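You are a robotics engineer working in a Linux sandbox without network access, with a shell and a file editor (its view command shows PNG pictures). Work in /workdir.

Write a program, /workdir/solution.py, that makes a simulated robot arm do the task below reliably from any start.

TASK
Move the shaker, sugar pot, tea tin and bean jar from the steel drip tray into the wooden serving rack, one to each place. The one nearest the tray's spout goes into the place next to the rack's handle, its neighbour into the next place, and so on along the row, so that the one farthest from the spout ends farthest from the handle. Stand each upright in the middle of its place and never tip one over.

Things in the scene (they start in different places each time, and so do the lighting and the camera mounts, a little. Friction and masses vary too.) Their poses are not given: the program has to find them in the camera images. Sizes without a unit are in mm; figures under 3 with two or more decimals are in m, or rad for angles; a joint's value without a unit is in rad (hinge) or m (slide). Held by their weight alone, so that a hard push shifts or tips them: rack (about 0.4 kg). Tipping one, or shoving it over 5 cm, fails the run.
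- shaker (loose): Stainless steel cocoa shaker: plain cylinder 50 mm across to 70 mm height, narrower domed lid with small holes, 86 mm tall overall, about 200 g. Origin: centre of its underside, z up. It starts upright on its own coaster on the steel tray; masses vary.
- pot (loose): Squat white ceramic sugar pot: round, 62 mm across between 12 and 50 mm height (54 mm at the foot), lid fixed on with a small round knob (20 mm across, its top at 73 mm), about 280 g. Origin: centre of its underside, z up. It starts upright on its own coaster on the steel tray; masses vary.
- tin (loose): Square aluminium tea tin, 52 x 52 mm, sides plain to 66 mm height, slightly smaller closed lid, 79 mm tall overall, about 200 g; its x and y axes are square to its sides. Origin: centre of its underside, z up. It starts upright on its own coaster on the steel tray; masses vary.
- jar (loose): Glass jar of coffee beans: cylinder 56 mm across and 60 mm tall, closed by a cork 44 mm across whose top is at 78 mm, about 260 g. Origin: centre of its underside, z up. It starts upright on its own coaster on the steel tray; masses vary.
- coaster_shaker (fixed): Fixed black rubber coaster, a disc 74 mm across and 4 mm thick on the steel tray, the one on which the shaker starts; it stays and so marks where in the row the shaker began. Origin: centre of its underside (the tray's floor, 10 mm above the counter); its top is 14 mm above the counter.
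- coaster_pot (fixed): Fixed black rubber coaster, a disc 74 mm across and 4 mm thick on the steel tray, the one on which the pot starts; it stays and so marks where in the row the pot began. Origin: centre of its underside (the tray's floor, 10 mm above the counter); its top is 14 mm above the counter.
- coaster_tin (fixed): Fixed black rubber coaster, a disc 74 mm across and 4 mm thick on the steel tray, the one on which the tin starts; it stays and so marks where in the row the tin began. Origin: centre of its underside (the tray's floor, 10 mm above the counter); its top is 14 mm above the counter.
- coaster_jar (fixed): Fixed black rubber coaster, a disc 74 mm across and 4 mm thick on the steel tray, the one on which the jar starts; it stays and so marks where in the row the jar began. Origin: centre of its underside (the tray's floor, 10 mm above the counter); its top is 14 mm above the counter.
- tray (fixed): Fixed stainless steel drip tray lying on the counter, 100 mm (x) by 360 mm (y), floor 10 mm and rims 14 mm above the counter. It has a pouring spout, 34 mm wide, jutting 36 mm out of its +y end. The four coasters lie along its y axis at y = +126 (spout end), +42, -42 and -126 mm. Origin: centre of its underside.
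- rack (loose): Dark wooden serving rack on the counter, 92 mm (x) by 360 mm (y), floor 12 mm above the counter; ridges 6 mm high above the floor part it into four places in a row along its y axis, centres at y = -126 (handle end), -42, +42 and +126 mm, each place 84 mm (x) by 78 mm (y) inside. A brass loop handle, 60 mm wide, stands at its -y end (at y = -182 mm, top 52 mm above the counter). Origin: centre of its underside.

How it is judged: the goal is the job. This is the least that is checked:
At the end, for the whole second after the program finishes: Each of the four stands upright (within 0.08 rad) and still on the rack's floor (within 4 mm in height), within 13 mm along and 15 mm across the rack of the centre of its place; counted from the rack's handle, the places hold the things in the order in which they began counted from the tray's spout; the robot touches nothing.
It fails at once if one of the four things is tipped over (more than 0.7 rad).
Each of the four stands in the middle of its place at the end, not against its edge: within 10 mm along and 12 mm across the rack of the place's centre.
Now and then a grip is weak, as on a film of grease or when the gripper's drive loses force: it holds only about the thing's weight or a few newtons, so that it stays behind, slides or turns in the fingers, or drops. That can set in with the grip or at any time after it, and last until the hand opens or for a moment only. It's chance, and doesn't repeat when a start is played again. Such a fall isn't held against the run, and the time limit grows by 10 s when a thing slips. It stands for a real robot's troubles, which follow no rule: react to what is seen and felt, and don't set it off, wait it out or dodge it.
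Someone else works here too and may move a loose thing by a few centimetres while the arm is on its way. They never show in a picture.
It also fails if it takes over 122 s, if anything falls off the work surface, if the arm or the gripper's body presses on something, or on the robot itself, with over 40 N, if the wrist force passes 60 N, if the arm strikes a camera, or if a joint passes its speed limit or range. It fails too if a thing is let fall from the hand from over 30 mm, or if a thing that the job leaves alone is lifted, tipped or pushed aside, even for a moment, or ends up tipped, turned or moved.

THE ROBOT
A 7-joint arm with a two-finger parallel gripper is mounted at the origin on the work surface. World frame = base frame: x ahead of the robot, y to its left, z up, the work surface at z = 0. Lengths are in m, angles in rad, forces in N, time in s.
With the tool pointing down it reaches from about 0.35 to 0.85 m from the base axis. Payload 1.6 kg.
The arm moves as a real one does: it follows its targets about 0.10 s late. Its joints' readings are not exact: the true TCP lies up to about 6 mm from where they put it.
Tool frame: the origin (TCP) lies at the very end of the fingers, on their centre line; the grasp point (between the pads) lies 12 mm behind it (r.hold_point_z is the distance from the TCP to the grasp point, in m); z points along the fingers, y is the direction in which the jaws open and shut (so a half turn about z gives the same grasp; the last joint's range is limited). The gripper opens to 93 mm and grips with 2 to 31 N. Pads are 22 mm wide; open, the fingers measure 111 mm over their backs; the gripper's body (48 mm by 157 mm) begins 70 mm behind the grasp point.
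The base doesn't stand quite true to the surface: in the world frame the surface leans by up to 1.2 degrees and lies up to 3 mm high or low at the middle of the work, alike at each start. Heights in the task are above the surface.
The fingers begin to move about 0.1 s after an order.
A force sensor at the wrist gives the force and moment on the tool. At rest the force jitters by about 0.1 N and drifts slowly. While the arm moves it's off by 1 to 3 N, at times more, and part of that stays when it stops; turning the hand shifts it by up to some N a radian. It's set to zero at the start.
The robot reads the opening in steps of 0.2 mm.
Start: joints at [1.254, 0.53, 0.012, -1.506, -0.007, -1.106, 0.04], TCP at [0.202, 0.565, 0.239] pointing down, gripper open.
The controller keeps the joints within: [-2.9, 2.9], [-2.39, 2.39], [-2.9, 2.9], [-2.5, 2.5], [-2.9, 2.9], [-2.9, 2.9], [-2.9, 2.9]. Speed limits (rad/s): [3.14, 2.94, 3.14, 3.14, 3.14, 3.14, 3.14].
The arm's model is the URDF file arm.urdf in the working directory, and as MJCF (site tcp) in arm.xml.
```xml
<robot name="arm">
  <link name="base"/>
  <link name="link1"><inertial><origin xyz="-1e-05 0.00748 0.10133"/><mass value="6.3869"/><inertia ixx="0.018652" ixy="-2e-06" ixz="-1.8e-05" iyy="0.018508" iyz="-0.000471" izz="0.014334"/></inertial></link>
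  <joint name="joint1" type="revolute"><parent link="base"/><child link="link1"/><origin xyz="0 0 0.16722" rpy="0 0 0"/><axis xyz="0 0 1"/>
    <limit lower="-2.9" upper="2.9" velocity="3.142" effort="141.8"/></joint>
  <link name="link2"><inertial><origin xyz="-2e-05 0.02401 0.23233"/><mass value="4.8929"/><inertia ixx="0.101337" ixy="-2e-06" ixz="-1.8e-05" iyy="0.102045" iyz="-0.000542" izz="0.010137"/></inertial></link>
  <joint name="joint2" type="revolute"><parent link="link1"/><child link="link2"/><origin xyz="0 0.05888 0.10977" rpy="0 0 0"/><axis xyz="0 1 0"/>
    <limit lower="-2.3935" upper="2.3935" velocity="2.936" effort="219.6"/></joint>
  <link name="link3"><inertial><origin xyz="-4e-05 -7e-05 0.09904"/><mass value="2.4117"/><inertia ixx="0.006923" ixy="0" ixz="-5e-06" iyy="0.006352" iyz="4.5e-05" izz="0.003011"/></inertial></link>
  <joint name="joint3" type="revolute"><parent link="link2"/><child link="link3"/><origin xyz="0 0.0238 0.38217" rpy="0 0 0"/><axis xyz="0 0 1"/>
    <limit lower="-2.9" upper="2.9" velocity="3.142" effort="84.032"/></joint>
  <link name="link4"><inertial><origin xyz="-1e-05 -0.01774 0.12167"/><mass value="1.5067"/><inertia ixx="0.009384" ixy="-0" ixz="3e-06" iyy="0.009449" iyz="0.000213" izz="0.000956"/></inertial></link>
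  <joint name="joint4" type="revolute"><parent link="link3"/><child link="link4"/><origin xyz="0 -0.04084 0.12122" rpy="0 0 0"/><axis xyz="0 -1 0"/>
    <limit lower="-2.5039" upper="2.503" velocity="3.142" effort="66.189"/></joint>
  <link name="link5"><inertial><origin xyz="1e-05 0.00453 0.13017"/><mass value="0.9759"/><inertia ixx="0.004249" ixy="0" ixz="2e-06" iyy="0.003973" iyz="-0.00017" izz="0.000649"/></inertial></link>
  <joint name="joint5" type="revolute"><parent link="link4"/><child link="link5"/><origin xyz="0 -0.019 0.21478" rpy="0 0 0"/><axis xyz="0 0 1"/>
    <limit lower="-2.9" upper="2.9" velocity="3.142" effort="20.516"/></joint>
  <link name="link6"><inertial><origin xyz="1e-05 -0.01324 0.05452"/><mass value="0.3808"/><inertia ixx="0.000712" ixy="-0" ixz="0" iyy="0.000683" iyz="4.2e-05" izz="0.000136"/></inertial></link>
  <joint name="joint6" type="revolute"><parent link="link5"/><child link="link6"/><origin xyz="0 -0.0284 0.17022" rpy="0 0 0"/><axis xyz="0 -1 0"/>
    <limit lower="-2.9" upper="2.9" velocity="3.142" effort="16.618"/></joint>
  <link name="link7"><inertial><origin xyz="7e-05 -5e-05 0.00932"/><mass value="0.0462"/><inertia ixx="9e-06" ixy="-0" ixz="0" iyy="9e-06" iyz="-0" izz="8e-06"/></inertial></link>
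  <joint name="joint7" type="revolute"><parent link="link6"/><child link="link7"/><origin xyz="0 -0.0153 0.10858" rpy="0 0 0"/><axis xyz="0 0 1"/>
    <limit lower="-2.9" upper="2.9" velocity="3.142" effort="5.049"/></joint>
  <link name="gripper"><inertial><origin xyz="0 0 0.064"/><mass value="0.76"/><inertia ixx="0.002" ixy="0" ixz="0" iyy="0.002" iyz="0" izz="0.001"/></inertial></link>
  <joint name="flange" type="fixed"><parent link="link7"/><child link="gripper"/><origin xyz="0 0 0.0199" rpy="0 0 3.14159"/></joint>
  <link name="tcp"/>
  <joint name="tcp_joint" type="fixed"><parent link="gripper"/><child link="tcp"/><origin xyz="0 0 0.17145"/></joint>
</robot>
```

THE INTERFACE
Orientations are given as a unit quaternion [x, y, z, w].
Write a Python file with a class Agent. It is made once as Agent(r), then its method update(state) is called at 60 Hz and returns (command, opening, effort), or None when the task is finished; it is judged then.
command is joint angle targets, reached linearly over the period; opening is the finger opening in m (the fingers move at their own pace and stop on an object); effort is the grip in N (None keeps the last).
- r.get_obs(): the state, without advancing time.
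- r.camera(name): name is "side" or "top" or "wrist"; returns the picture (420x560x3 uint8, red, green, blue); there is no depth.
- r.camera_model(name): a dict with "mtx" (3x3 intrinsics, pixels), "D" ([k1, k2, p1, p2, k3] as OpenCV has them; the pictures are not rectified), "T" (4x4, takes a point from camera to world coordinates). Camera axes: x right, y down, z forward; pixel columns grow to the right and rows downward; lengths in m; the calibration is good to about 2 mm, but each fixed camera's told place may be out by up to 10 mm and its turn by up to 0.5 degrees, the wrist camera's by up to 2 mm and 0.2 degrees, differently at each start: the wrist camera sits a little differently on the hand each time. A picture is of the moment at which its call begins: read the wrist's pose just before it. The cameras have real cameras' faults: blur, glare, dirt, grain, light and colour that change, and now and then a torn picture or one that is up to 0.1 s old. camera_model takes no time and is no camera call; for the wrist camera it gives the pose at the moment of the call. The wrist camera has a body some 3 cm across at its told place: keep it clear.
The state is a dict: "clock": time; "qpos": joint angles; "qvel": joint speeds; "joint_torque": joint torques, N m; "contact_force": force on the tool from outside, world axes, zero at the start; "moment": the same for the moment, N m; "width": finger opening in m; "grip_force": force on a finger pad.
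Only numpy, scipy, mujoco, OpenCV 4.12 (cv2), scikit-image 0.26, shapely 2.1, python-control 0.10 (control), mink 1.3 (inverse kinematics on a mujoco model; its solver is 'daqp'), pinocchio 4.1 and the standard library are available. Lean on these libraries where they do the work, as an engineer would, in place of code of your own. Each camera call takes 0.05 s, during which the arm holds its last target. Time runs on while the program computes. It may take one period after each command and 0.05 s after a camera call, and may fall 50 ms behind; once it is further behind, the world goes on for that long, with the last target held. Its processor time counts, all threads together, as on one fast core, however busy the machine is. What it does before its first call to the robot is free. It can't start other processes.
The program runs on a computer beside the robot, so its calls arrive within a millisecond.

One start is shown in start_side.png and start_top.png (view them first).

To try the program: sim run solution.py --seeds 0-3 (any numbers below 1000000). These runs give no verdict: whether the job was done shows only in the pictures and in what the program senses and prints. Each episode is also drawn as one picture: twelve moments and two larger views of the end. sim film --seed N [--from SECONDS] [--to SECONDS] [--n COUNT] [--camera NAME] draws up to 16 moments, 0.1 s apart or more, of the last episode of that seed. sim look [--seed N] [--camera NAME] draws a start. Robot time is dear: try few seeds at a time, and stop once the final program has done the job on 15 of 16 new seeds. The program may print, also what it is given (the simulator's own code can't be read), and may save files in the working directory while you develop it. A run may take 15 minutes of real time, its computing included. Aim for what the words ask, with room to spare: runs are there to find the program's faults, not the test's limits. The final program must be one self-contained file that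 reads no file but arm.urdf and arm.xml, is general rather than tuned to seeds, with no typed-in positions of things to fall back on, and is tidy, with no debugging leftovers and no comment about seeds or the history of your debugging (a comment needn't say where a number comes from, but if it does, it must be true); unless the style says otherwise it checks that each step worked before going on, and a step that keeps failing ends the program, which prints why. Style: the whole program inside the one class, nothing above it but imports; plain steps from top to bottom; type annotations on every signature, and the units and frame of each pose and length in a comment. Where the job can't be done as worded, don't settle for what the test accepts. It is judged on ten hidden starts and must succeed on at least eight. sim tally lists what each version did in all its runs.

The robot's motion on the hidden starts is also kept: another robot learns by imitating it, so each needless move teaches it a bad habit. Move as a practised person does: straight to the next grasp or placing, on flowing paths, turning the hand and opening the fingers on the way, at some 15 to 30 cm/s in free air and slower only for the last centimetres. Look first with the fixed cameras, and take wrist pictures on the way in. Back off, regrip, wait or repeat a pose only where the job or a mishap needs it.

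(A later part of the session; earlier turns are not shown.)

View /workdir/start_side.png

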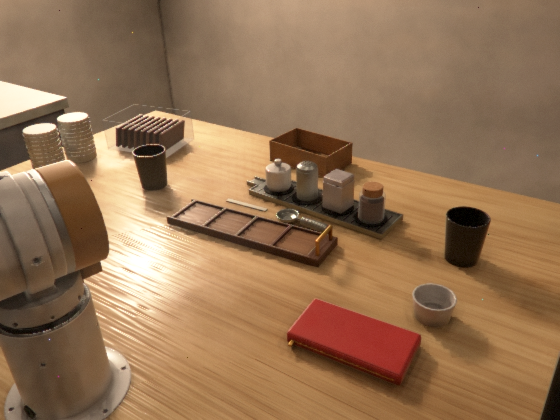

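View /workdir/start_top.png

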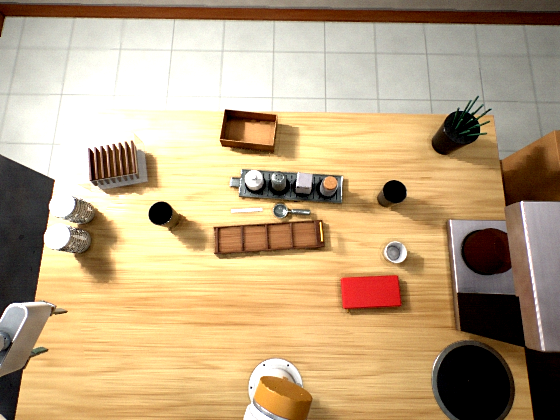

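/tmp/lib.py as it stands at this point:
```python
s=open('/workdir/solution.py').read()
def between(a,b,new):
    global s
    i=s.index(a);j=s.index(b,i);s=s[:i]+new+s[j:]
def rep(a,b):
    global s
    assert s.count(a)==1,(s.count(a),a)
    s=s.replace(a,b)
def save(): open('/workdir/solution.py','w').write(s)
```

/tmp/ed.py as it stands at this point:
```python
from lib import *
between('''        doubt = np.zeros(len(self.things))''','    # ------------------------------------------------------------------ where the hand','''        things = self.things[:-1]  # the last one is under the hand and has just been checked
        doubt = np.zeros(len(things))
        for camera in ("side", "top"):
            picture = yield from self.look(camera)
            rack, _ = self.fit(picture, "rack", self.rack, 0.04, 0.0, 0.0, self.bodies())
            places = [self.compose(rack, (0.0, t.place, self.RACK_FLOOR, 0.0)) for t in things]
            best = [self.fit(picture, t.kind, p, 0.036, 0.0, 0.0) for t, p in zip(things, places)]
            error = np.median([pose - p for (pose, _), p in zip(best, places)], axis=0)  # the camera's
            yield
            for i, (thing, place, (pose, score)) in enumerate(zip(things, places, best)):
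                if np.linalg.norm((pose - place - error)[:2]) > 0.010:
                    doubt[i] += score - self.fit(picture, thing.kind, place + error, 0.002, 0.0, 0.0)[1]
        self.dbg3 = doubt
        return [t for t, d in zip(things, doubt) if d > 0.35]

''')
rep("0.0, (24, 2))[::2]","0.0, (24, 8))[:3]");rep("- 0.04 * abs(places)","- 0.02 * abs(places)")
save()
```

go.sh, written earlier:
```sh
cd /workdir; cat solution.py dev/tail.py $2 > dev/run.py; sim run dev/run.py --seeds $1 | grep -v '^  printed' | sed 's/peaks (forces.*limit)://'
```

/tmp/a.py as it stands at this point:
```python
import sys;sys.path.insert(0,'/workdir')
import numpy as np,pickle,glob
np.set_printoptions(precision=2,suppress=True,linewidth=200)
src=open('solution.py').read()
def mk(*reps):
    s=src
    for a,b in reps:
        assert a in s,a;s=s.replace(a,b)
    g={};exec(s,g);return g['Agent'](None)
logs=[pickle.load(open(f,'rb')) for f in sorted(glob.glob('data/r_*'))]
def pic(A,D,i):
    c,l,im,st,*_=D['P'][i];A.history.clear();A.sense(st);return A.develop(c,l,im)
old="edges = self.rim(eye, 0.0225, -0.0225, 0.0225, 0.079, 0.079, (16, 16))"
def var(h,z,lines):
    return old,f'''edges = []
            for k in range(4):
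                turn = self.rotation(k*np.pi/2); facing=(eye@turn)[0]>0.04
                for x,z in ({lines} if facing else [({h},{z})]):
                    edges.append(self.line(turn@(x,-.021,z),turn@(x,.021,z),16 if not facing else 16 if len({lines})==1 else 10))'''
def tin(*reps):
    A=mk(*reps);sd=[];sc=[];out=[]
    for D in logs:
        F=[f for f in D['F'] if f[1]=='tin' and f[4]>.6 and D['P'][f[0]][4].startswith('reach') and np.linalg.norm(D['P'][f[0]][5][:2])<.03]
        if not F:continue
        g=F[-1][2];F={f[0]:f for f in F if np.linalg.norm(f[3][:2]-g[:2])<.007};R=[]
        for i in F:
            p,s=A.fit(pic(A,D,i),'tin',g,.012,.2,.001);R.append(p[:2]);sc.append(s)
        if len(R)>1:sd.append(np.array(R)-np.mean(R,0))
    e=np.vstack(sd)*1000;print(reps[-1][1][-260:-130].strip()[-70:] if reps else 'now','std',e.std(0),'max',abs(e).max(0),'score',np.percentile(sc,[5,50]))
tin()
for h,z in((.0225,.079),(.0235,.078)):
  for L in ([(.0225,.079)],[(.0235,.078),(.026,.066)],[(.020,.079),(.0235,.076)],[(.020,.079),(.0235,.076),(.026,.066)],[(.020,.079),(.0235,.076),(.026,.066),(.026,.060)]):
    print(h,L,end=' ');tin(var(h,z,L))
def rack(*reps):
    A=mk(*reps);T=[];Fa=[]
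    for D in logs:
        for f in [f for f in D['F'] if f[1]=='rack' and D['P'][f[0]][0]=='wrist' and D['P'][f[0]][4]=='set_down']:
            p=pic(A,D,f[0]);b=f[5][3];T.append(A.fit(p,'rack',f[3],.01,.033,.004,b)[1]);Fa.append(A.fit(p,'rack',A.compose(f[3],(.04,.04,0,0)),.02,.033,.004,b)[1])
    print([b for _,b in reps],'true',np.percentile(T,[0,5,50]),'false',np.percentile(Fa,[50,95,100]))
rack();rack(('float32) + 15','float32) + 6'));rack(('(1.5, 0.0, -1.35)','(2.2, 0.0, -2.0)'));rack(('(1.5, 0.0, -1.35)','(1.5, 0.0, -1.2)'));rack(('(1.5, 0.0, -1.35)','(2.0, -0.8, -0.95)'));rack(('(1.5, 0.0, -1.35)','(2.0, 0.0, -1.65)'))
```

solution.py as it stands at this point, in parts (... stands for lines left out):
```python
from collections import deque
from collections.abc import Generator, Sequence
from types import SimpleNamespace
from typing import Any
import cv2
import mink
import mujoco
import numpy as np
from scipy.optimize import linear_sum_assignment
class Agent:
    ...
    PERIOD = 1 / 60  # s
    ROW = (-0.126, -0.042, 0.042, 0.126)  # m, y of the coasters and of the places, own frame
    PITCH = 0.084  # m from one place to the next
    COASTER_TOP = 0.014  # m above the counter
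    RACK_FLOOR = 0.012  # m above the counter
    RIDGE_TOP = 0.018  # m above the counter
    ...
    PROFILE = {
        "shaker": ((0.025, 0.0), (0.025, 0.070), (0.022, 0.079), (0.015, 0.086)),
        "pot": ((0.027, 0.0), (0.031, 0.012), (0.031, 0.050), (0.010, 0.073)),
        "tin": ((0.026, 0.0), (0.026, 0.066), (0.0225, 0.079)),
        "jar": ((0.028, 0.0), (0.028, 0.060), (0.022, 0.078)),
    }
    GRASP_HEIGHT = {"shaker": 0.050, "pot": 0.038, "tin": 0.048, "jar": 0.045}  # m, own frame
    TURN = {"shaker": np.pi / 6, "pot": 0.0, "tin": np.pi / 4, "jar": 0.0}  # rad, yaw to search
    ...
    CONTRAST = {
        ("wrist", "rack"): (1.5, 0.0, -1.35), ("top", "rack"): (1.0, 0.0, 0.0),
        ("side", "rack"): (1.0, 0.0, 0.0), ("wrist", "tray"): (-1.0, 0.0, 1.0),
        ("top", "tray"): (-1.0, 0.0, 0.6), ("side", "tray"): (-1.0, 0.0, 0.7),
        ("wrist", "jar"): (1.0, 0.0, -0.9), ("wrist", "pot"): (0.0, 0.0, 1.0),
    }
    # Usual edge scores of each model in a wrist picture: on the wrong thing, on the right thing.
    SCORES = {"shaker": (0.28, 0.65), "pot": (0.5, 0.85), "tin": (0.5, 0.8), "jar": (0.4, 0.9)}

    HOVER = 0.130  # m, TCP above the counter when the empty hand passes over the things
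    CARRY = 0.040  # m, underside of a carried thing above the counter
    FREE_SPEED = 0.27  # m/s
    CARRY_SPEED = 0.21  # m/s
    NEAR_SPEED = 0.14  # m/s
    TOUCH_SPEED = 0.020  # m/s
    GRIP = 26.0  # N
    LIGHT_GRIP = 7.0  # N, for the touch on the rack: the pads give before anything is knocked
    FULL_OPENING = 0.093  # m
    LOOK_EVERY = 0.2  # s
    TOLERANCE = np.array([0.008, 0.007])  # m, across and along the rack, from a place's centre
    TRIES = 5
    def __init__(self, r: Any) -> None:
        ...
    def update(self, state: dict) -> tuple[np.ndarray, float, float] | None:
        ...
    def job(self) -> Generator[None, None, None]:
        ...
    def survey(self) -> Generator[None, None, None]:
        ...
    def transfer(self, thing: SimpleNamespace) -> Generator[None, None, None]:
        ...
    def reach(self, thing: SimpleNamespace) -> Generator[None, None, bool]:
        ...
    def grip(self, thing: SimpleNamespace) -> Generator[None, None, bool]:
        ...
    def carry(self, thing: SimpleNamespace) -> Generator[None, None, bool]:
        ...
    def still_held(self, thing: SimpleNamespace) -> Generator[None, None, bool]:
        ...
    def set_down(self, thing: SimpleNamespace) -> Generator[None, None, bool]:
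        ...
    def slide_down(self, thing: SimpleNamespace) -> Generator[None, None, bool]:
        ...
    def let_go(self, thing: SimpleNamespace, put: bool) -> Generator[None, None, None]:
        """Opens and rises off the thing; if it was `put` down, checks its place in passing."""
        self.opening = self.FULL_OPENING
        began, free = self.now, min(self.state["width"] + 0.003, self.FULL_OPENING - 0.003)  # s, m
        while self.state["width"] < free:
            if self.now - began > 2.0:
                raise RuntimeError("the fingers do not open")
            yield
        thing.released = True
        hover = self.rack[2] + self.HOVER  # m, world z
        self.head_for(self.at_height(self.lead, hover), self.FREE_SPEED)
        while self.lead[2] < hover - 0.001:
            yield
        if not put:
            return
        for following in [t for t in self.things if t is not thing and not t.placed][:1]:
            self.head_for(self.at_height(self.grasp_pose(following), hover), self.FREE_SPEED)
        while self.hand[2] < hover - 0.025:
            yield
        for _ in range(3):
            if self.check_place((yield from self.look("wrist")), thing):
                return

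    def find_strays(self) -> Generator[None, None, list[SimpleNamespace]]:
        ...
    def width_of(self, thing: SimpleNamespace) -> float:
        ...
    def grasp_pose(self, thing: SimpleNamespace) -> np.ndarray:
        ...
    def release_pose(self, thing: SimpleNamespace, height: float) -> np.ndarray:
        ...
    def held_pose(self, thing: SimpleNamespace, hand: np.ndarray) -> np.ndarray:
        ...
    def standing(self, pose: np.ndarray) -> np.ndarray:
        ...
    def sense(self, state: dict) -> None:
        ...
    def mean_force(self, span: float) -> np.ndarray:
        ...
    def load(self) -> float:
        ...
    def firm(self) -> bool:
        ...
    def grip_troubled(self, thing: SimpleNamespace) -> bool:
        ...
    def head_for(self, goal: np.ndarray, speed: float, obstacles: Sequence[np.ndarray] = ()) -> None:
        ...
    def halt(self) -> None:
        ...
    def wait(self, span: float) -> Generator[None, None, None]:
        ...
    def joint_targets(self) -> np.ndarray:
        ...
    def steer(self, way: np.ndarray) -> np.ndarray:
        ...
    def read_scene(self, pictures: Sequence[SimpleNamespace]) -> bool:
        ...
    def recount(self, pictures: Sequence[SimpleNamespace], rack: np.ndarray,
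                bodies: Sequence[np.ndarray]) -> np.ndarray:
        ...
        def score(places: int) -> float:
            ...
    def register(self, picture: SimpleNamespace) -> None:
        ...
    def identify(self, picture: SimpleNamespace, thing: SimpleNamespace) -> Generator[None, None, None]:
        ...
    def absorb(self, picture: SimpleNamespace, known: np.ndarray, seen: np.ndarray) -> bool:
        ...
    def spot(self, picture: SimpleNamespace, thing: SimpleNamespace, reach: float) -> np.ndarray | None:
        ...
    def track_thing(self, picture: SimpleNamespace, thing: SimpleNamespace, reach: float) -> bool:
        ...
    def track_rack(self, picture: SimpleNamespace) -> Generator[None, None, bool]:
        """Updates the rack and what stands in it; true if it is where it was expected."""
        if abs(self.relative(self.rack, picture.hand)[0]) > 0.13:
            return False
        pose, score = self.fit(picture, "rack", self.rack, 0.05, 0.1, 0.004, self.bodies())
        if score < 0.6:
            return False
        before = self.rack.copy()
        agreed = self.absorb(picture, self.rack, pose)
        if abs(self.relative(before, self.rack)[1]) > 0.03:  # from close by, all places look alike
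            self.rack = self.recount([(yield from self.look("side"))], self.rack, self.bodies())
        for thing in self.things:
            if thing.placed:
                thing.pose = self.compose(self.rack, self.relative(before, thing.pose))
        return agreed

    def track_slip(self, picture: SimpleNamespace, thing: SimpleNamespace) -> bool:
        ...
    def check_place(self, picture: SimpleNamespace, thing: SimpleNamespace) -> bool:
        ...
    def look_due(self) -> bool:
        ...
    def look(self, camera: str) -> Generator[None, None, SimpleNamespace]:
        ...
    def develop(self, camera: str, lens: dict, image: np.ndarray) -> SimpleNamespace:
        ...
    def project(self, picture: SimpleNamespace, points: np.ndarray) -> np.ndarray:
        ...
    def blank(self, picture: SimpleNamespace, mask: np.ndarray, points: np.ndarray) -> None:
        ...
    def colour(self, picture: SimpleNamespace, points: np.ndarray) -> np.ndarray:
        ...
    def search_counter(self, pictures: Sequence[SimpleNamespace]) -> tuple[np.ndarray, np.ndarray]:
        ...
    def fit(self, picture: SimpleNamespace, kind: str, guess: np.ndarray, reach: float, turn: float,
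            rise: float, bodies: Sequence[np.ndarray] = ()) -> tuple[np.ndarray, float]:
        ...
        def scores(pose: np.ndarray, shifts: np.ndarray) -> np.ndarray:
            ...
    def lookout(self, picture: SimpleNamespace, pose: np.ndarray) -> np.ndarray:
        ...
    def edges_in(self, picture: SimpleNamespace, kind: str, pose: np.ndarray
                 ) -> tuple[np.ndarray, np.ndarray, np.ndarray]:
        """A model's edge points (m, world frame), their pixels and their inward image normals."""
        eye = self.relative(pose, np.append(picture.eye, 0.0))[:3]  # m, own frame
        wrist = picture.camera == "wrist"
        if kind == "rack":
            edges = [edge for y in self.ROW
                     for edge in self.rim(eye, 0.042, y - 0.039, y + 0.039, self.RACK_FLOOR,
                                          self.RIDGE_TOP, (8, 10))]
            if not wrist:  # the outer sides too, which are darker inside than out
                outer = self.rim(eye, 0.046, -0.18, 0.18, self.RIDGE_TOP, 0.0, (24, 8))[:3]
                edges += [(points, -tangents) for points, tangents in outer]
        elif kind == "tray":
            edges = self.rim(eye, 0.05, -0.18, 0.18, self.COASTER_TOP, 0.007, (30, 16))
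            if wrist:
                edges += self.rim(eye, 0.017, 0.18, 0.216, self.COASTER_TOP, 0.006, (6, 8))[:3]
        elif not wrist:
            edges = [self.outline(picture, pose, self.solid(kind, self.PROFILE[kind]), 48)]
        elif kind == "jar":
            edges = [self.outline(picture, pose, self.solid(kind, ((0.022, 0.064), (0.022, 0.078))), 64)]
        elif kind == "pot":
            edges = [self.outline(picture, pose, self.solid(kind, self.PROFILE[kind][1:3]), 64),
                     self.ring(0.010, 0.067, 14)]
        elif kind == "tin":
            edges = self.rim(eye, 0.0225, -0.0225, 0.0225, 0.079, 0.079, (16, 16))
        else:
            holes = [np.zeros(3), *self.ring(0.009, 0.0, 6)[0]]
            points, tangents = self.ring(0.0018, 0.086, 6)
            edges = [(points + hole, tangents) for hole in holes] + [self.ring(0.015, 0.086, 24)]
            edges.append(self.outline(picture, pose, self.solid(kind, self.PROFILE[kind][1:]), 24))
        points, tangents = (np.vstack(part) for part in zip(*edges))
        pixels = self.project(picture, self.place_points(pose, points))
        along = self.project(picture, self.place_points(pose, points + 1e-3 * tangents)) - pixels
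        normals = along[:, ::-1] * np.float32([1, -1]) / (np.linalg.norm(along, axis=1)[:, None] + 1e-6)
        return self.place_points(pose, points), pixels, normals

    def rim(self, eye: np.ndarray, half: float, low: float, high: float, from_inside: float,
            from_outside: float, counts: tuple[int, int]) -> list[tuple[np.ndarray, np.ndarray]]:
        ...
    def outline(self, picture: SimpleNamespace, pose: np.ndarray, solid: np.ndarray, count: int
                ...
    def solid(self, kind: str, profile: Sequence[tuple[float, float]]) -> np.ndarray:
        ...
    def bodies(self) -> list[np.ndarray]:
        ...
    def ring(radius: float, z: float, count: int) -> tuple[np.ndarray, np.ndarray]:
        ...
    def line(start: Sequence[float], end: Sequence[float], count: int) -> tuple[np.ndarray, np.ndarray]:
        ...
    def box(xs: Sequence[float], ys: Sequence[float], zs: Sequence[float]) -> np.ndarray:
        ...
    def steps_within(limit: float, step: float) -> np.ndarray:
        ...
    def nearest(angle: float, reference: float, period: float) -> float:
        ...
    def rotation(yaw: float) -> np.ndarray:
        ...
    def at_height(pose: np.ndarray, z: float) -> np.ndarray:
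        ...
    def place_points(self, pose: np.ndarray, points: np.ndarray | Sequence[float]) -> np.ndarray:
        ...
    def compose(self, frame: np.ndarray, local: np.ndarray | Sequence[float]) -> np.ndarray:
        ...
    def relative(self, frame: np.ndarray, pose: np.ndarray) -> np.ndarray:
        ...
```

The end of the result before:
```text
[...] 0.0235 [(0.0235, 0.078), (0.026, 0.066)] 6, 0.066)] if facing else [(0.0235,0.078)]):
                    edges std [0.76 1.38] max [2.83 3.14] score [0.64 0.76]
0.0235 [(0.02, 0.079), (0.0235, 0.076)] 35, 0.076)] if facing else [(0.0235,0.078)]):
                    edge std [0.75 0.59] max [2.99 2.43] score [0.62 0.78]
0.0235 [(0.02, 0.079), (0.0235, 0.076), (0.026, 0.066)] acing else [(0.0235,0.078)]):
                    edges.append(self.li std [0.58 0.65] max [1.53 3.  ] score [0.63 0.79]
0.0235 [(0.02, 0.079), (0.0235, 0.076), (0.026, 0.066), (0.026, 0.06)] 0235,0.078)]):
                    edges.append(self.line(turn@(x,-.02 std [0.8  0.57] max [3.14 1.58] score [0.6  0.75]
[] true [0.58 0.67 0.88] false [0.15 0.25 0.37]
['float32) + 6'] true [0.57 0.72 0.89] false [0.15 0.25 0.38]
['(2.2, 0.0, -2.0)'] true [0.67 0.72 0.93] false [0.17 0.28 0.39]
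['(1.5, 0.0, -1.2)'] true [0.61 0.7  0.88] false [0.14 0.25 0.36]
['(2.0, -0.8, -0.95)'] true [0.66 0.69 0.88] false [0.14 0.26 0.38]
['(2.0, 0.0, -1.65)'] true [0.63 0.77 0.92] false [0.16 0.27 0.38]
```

```bash
cd /workdir; cat > /tmp/ed.py <<'E'
from lib import *
rep('''        elif kind == "tin":
            edges = self.rim(eye, 0.0225, -0.0225, 0.0225, 0.079, 0.079, (16, 16))
''','''        elif kind == "tin":
            edges = []
            for turn in map(self.rotation, np.arange(4) * np.pi / 2):
                facing = (eye @ turn)[0] > 0.04  # then the lid's rounded rim shows as two edges
                for x, z in ((0.020, 0.079), (0.0235, 0.076)) if facing else ((0.0225, 0.079),):
                    edges.append(self.line(turn @ (x, -0.021, z), turn @ (x, 0.021, z), 16 - 6 * facing))
''')
rep("(1.5, 0.0, -1.35)","(2.4, 0.0, -2.05)");rep("if score < 0.6:","if score < 0.5:");rep("hover - 0.025","hover - 0.006")
save()
E
python /tmp/ed.py; cat > /tmp/a.py <<'E'
import sys;sys.path.insert(0,'/workdir')
from solution import *
import pickle,glob
np.set_printoptions(precision=2,suppress=True,linewidth=200)
A=Agent(None);R={k:[] for k in A.PROFILE};bad=0
for f in sorted(glob.glob('data/r_*')):
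    D=pickle.load(open(f,'rb'));last={}
    for x in D['F']:
        if x[1] in R and D['P'][x[0]][4].startswith('reach'):last[x[0]]=x
    for i,x in last.items():
        c,l,im,st,ph,tr=D['P'][i];A.history.clear();A.sense(st)
        if np.linalg.norm(A.hand[:2]-x[2][:2])>.04 or A.hand[2]<.11 or x[4]<.4 or x[5][0]<.044:continue
        p=A.develop(c,l,im);R[x[1]].append([A.fit(p,k,x[2],.04,A.TURN[k],.002)[1] for k in R])
P=np.array(list(A.SCORES.values()))
for j,(k,v) in enumerate(R.items()):
    v=np.array(v);print(k,len(v),'min',v.min(0),'med',np.median(v,0),'max',v.max(0))
    n=((v-P[:,0])/(P[:,1]-P[:,0])).clip(0);print('    margin',np.sort(n[:,j]-np.delete(n,j,1).max(1))[:6])
E
python /tmp/a.py
```

```text
shaker 36 min [0.57 0.27 0.4  0.19] med [0.73 0.38 0.47 0.31] max [0.78 0.57 0.56 0.39]
    margin [0.58 0.91 0.92 0.94 0.97 1.  ]
pot 22 min [0.2  0.69 0.35 0.3 ] med [0.26 0.91 0.43 0.35] max [0.35 0.93 0.57 0.41]
    margin [0.55 0.65 0.82 0.89 0.94 0.95]
tin 24 min [0.12 0.26 0.6  0.17] med [0.16 0.47 0.87 0.21] max [0.18 0.61 0.92 0.31]
    margin [0.34 0.5  0.58 0.65 0.8  0.85]
jar 30 min [0.18 0.27 0.34 0.75] med [0.24 0.41 0.42 0.94] max [0.3  0.62 0.52 0.97]
    margin [0.7  0.7  0.76 0.78 0.84 0.85]
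```

```bash
cd /workdir; sed -i 's/"tin": (0.5, 0.8), "jar": (0.4, 0.9)/"tin": (0.46, 0.8), "jar": (0.36, 0.9)/' solution.py
cat > dev/fault_t.py <<'E'

_Log = Agent
class Agent(_Log):
    PLAN = __PLAN__   # per thing: (mode, delay after the carry begins, duration)
    def update(self, state):
        f=self.__dict__.setdefault('F',dict(done=set(),on=None,t0=None))
        if f['on'] and f['on'][0]=='slide' and self.opening==0: state=dict(state,width=f['w'],grip_force=26.)
        out=super().update(state)
        if out is None: return None
        i=sum(t.placed for t in getattr(self,'things',[]))
        if self.phase.startswith('carry') and i not in f['done'] and i<4 and self.PLAN[i]:
            f['t0']=f['t0'] or self.now
            if self.now-f['t0']>=self.PLAN[i][1]:
                f['done'].add(i);f['on']=self.PLAN[i];f['w']=state['width'];f['end']=self.now+self.PLAN[i][2];f['t0']=None;print(f'{self.now:.2f} inject',self.PLAN[i])
        if f['on'] and (self.opening>0 or self.now>f['end']): f['on']=None
        if f['on']: out=(out[0],f['w']+.0015,2.) if f['on'][0]=='slide' else (out[0],0.,2.)
        return out
E
t(){ sed "s/__PLAN__/$2/" dev/fault_t.py > dev/fault.py; sh dev/go.sh $1 dev/fault.py; }
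t 0 "[('slide',0,9),('weak',0.6,9),('slide',0.6,.09),('weak',0,9)]"
t 2 "[('slide',1.3,9),('slide',0.75,9),('slide',0.45,9),('slide',1.2,9)]"
```

```text
seed 0: ran (32.02 s, 0.32 s of it while the program computed)
   {'wrist_N': 28.25, 'joint_speed': 0.27}
    3.83 inject ('slide', 0, 9)
    4.26 HALT load 0.7 F [ 0.70130524 -0.24427422 -0.04838326] 0.051089999999999997 0.19402215878471907 (np.float64(0.013000000000000001), np.float32(0.95067716))
    5.4 s: the shaker slipped
    11.07 inject ('weak', 0.6, 9)
    12.9 s: the tin slipped
    18.32 inject ('slide', 0.6, 0.09)
    18.52 HALT load 1.2 F [-1.31754356 -0.87483136 -1.66751036] 0.062595 0.007645422338100616 (np.float64(0.013000000000000001), np.float32(0.9143838))
    19.8 s: the pot slipped
    25.12 inject ('weak', 0, 9)
    26.2 s: the jar slipped
    Done: shaker, tin, pot, jar, counted from the handle.
    log 54370 doubt [0. 0. 0.] slip [19.    0.51] [('shaker', [2.3, -0.6]), ('tin', [0.6, -1.5]), ('pot', [0.3, 1.6]), ('jar', [0.6, 3.3])]
seed 0 drawn, picture: /workdir/pics/film_49_0.png
1 run
seed 2: ran (25.12 s, 0.23 s of it while the program computed)
   {'wrist_N': 13.46, 'joint_speed': 0.27}; upsets: ['rack was moved 19 mm at 3.5 s']
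    5.43 inject ('slide', 1.3, 9)
    6.5 s: the jar was not seen in the middle of its place
    12.42 inject ('slide', 0.75, 9)
    12.62 HALT load 0.4 F [ 0.89943816 -0.313542    0.5341545 ] 0.06123 26.0 (np.float64(0.0), np.float32(0.9786493))
    13.9 s: the pot slipped
    16.2 s: the pot was not gripped firmly
    18.9 s: the pot was not gripped firmly
    21.4 s: the pot was not gripped firmly
    23.8 s: the pot was not gripped firmly
    Stopped at 23.8 s: after 5 tries the pot was not gripped firmly
    log 87618 doubt 0 slip [20.    0.16] [('jar', [15.4, 14.3]), ('jar', [15.2, 16.0]), ('jar', [16.1, 14.3]), ('jar', [16.2, 14.7]), ('jar', [16.2, 11.8]), ('jar', [15.4, 12.5]), ('jar', [14.0, 16.3]), ('jar', [15.1, 16.4]), ('jar', [1.1, -1.0]), ('pot', [90.7, -47.5]), ('pot', [90.9, -42.5]), ('pot', [89.3, -63.5]), ('pot', None), ('pot', [88.1, -61.0]), ('pot', [86.7, -64.6]), ('pot', [90.6, -57.9]), ('pot', [90.7, -56.7]), ('pot', [90.5, -56.5]), ('pot', [90.1, -57.2]), ('pot', [108.7, -55.7]), ('pot', [105.9, -58.7]), ('pot', [104.3, -58.4]), ('pot', [101.6, -61.9]), ('pot', [106.0, -61.3])]
seed 2 drawn, picture: /workdir/pics/film_50_2.png
1 run
```

```bash
cd /workdir; python dev/show.py 87618 12 19.2 | cut -c1-150; cp /tmp/m1.png /tmp/m2.png; python dev/show.py 54370 >/dev/null; sim film --seed 2 --from 12.3 --to 16.3 --n 12 --camera side
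```

View /tmp/m2.png

View /tmp/m.png

```text
37 12.47 carry      wrist rack   0.92 [484.2  37.4   0.3 117.9] d [  1.7   0.2   2.1 -15.8] trav [-24.2   2.   -0.7] 
39 13.30 slide_down wrist pot    0.62 [586.  -37.5  -1.1  92.7] d [ -0.3 -25.4   0.2  -0. ] trav [-0.2  0.  -0.2] ('hand', array([  -24.4,     2.8,   
40 13.37 slide_down wrist pot    0.61 [586.  -37.2  -1.2  92.7] d [ -0.3 -25.2   0.1  -0. ] trav [-0.1  0.  -0.1] ('hand', array([  -24.2,     2.7,   
41 13.43 slide_down wrist pot    0.61 [585.7 -36.5  -1.3  92.7] d [-0.4  0.7  0.   0. ] trav [-0.  -0.  -0.1] ('hand', array([  -23.4,     3. ,   -66.
42 13.88 reach      wrist pot    0.62 [585.7 -36.6  -1.1  92.7] d [-0.1  0.2  0.2  0. ] trav [-2.3 -0.   3.8] ('hand', array([  -23.7,     0.6,   -69.
42 13.88 reach      wrist pot    0.62 [585.7 -36.5  -1.1  92.7] d [-0.   0.1  0.2  0. ] trav [-2.3 -0.   3.8] ('hand', array([  -23.6,     0.6,   -69.
42 13.88 reach      wrist rack   0.92 [483.6  39.7   1.8 137.5] d [-0.   2.4  3.1 13.3] trav [-2.3 -0.   3.8] 
43 14.12 reach      wrist pot    0.60 [584.2 -35.9   0.2  92.7] d [-1.5  0.7  1.5  0. ] trav [ 1.9 -3.3 27.3] ('hand', array([  -19.3,     3.8,  -115.
44 14.33 reach      wrist pot    0.60 [584.1 -35.9  -0.7  92.7] d [-1.6  0.7  0.6  0. ] trav [-0.2 -9.1 -9.3] ('hand', array([   -1. ,     3.9,  -118.
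44 14.33 reach      wrist pot    0.61 [583.9 -35.2  -0.5  92.7] d [-0.6  1.   0.8 -0. ] trav [-0.2 -9.1 -9.3] ('hand', array([   -0.2,     4. ,  -118.
44 14.33 reach      wrist rack   0.92 [483.1  37.3   0.4 125.7] d [-0.5 -0.   1.7  1.5] trav [-0.2 -9.1 -9.3] 
45 14.55 reach      wrist pot    0.60 [584.1 -35.    0.2  92.7] d [-0.4  1.1  1.5  0. ] trav [ -0.6   0.  -17.8] ('hand', array([    1.5,     0.2,   -
46 14.78 reach      wrist pot    0.60 [584.5 -35.    2.1  92.7] d [-0.1  1.1  3.4 -0. ] trav [  0.6  -0.  -14.9] ('hand', array([    1.6,     0.5,   -
47 15.47 slide_down wrist pot    0.55 [582.5 -35.8  -1.3  92.7] d [-2.1  0.3 -0.   0. ] trav [-0.  0. -0.] ('hand', array([    0.4,     2.1,   -26.6, 
48 15.53 slide_down wrist pot    0.57 [581.2 -38.2  -1.2  92.7] d [-3.4 -2.1  0.1  0. ] trav [-0.  0.  0.] ('hand', array([   -2. ,     3.6,   -26.6, 
49 15.60 slide_down wrist pot    0.56 [580.5 -37.7  -1.2  92.7] d [-4.1 -1.6  0.1  0. ] trav [-0. -0.  0.] ('hand', array([   -1.4,     4.2,   -26.6, 
50 15.67 slide_down wrist pot    0.56 [580.5 -37.7  -1.2  92.7] d [-4.1 -1.6  0.1 -0. ] trav [0. 0. 0.] ('hand', array([   -1.4,     4.2,   -26.5, -15
51 16.25 reach      wrist pot    0.57 [580.8 -55.2  -0.9  92.7] d [ -3.8 -19.1   0.4  -0. ] trav [-0.1  0.  22.3] ('hand', array([  -19.1,     3.3,   
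52 16.48 reach      wrist pot    0.70 [580.1 -61.4  -6.1  92.7] d [ -4.5 -25.3  -4.8   0. ] trav [ 0.7 -0.  28.9] ('hand', array([  -25. ,     7.4,  -
53 16.55 reach      wrist pot    0.66 [580.3 -56.7  -8.   92.7] d [ -4.2 -20.6  -6.7   0. ] trav [ 1.1 -0.  22.5] ('hand', array([  -20.2,     7.4,  -
54 16.62 reach      wrist pot    0.65 [580.7 -56.5  -2.5  92.7] d [ 0.4  0.1 -1.2  0. ] trav [ 0.3 -0.   7.1] ('hand', array([  -20.1,     7.2,  -134.
54 16.62 reach      wrist pot    0.65 [580.9 -56.3  -2.4  92.7] d [ 0.2  0.3 -1.1  0. ] trav [ 0.3 -0.   7.1] ('hand', array([  -19.8,     7.1,  -134.
54 16.62 reach      wrist rack   0.93 [478.9  37.1   0.6 126.8] d [-4.7 -0.3  1.9  2.6] trav [ 0.3 -0.   7.1] 
55 16.85 reach      wrist pot    0.61 [581.  -54.1  -1.7  92.7] d [ 0.4  2.5 -0.4  0. ] trav [-2.1 -5.9 -3.9] ('hand', array([  -11.9,     3. ,  -127.
55 16.85 reach      wrist pot    0.60 [580.9 -54.5  -1.6  92.7] d [-0.   0.3 -0.3  0. ] trav [-2.1 -5.9 -3.9] ('hand', array([  -12.3,     3.2,  -127.
56 17.08 reach      wrist pot    0.63 [580.8 -54.4  -3.6  92.7] d [-0.2  0.4 -2.3  0. ] trav [ -0.4  -3.3 -14.7] ('hand', array([    0.6,     0.3,  -1
56 17.08 reach      wrist pot    0.63 [580.8 -54.4  -3.6  92.7] d [-0.   0.1 -2.3  0. ] trav [ -0.4  -3.3 -14.7] ('hand', array([    0.6,     0.3,  -1
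56 17.08 reach      wrist rack   0.93 [481.3  37.7   0.6 116.2] d [-2.3  0.3  1.9 -8. ] trav [ -0.4  -3.3 -14.7] 
57 17.32 reach      wrist pot    0.66 [580.7 -55.4  -5.5  92.7] d [-0.1 -0.9 -4.2  0. ] trav [  0.6  -0.  -16. ] ('hand', array([   -0.4,    -0.3,   -
57 17.32 reach      wrist pot    0.64 [580.9 -54.9  -3.9  92.7] d [ 0.1  0.2 -2.6  0. ] trav [  0.6  -0.  -16. ] ('hand', array([    0.1,    -0.4,   -
57 17.32 reach      wrist rack   0.91 [481.4  39.9   0.9 126.7] d [-2.3  2.6  2.2  2.5] trav [  0.6  -0.  -16. ] 
58 18.12 slide_down wrist pot    0.53 [569.5 -58.7  -1.3  92.7] d [-11.3  -3.5  -0.    0. ] trav [ 0.  0. -0.] ('hand', array([   -3.1,    10.6,   -26
59 18.18 slide_down wrist pot    0.53 [569.4 -58.8  -1.3  92.7] d [-11.3  -3.7  -0.   -0. ] trav [ 0.  0. -0.] ('hand', array([   -3.3,    10.7,   -26
60 18.25 slide_down wrist pot    0.54 [569.5 -58.8  -1.3  92.7] d [-11.3  -3.6  -0.    0. ] trav [0. 0. 0.] ('hand', array([   -3.2,    10.7,   -26.2,
61 18.32 slide_down wrist pot    0.53 [569.6 -58.6  -1.4  92.7] d [-11.2  -3.5  -0.1   0. ] trav [ 0.  0. -0.] ('hand', array([   -3.1,    10.6,   -26
62 18.90 reach      wrist pot    0.59 [575.6 -53.9  -1.8  92.7] d [-5.2  1.2 -0.5 -0. ] trav [-0.  -0.  22.3] ('hand', array([    1.1,     2.9,   -55.
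63 19.12 reach      wrist pot    0.67 [574.1 -56.5  -8.1  92.7] d [-6.6 -1.4 -6.8  0. ] trav [ 1.  -0.  29.9] ('hand', array([   -1. ,     7.4,  -120.
63 19.12 reach      wrist pot    0.66 [575.3 -53.9  -6.9  92.7] d [-0.9  2.2 -5.6 -0. ] trav [ 1.  -0.  29.9] ('hand', array([    1.5,     6.1,  -118.
63 19.12 reach      wrist rack   0.90 [476.2  37.6   0.8  88.4] d [ -7.4   0.2   2.1 -35.8] trav [ 1.  -0.  29.9] 
picture: /workdir/pics/part_1_2.png
```

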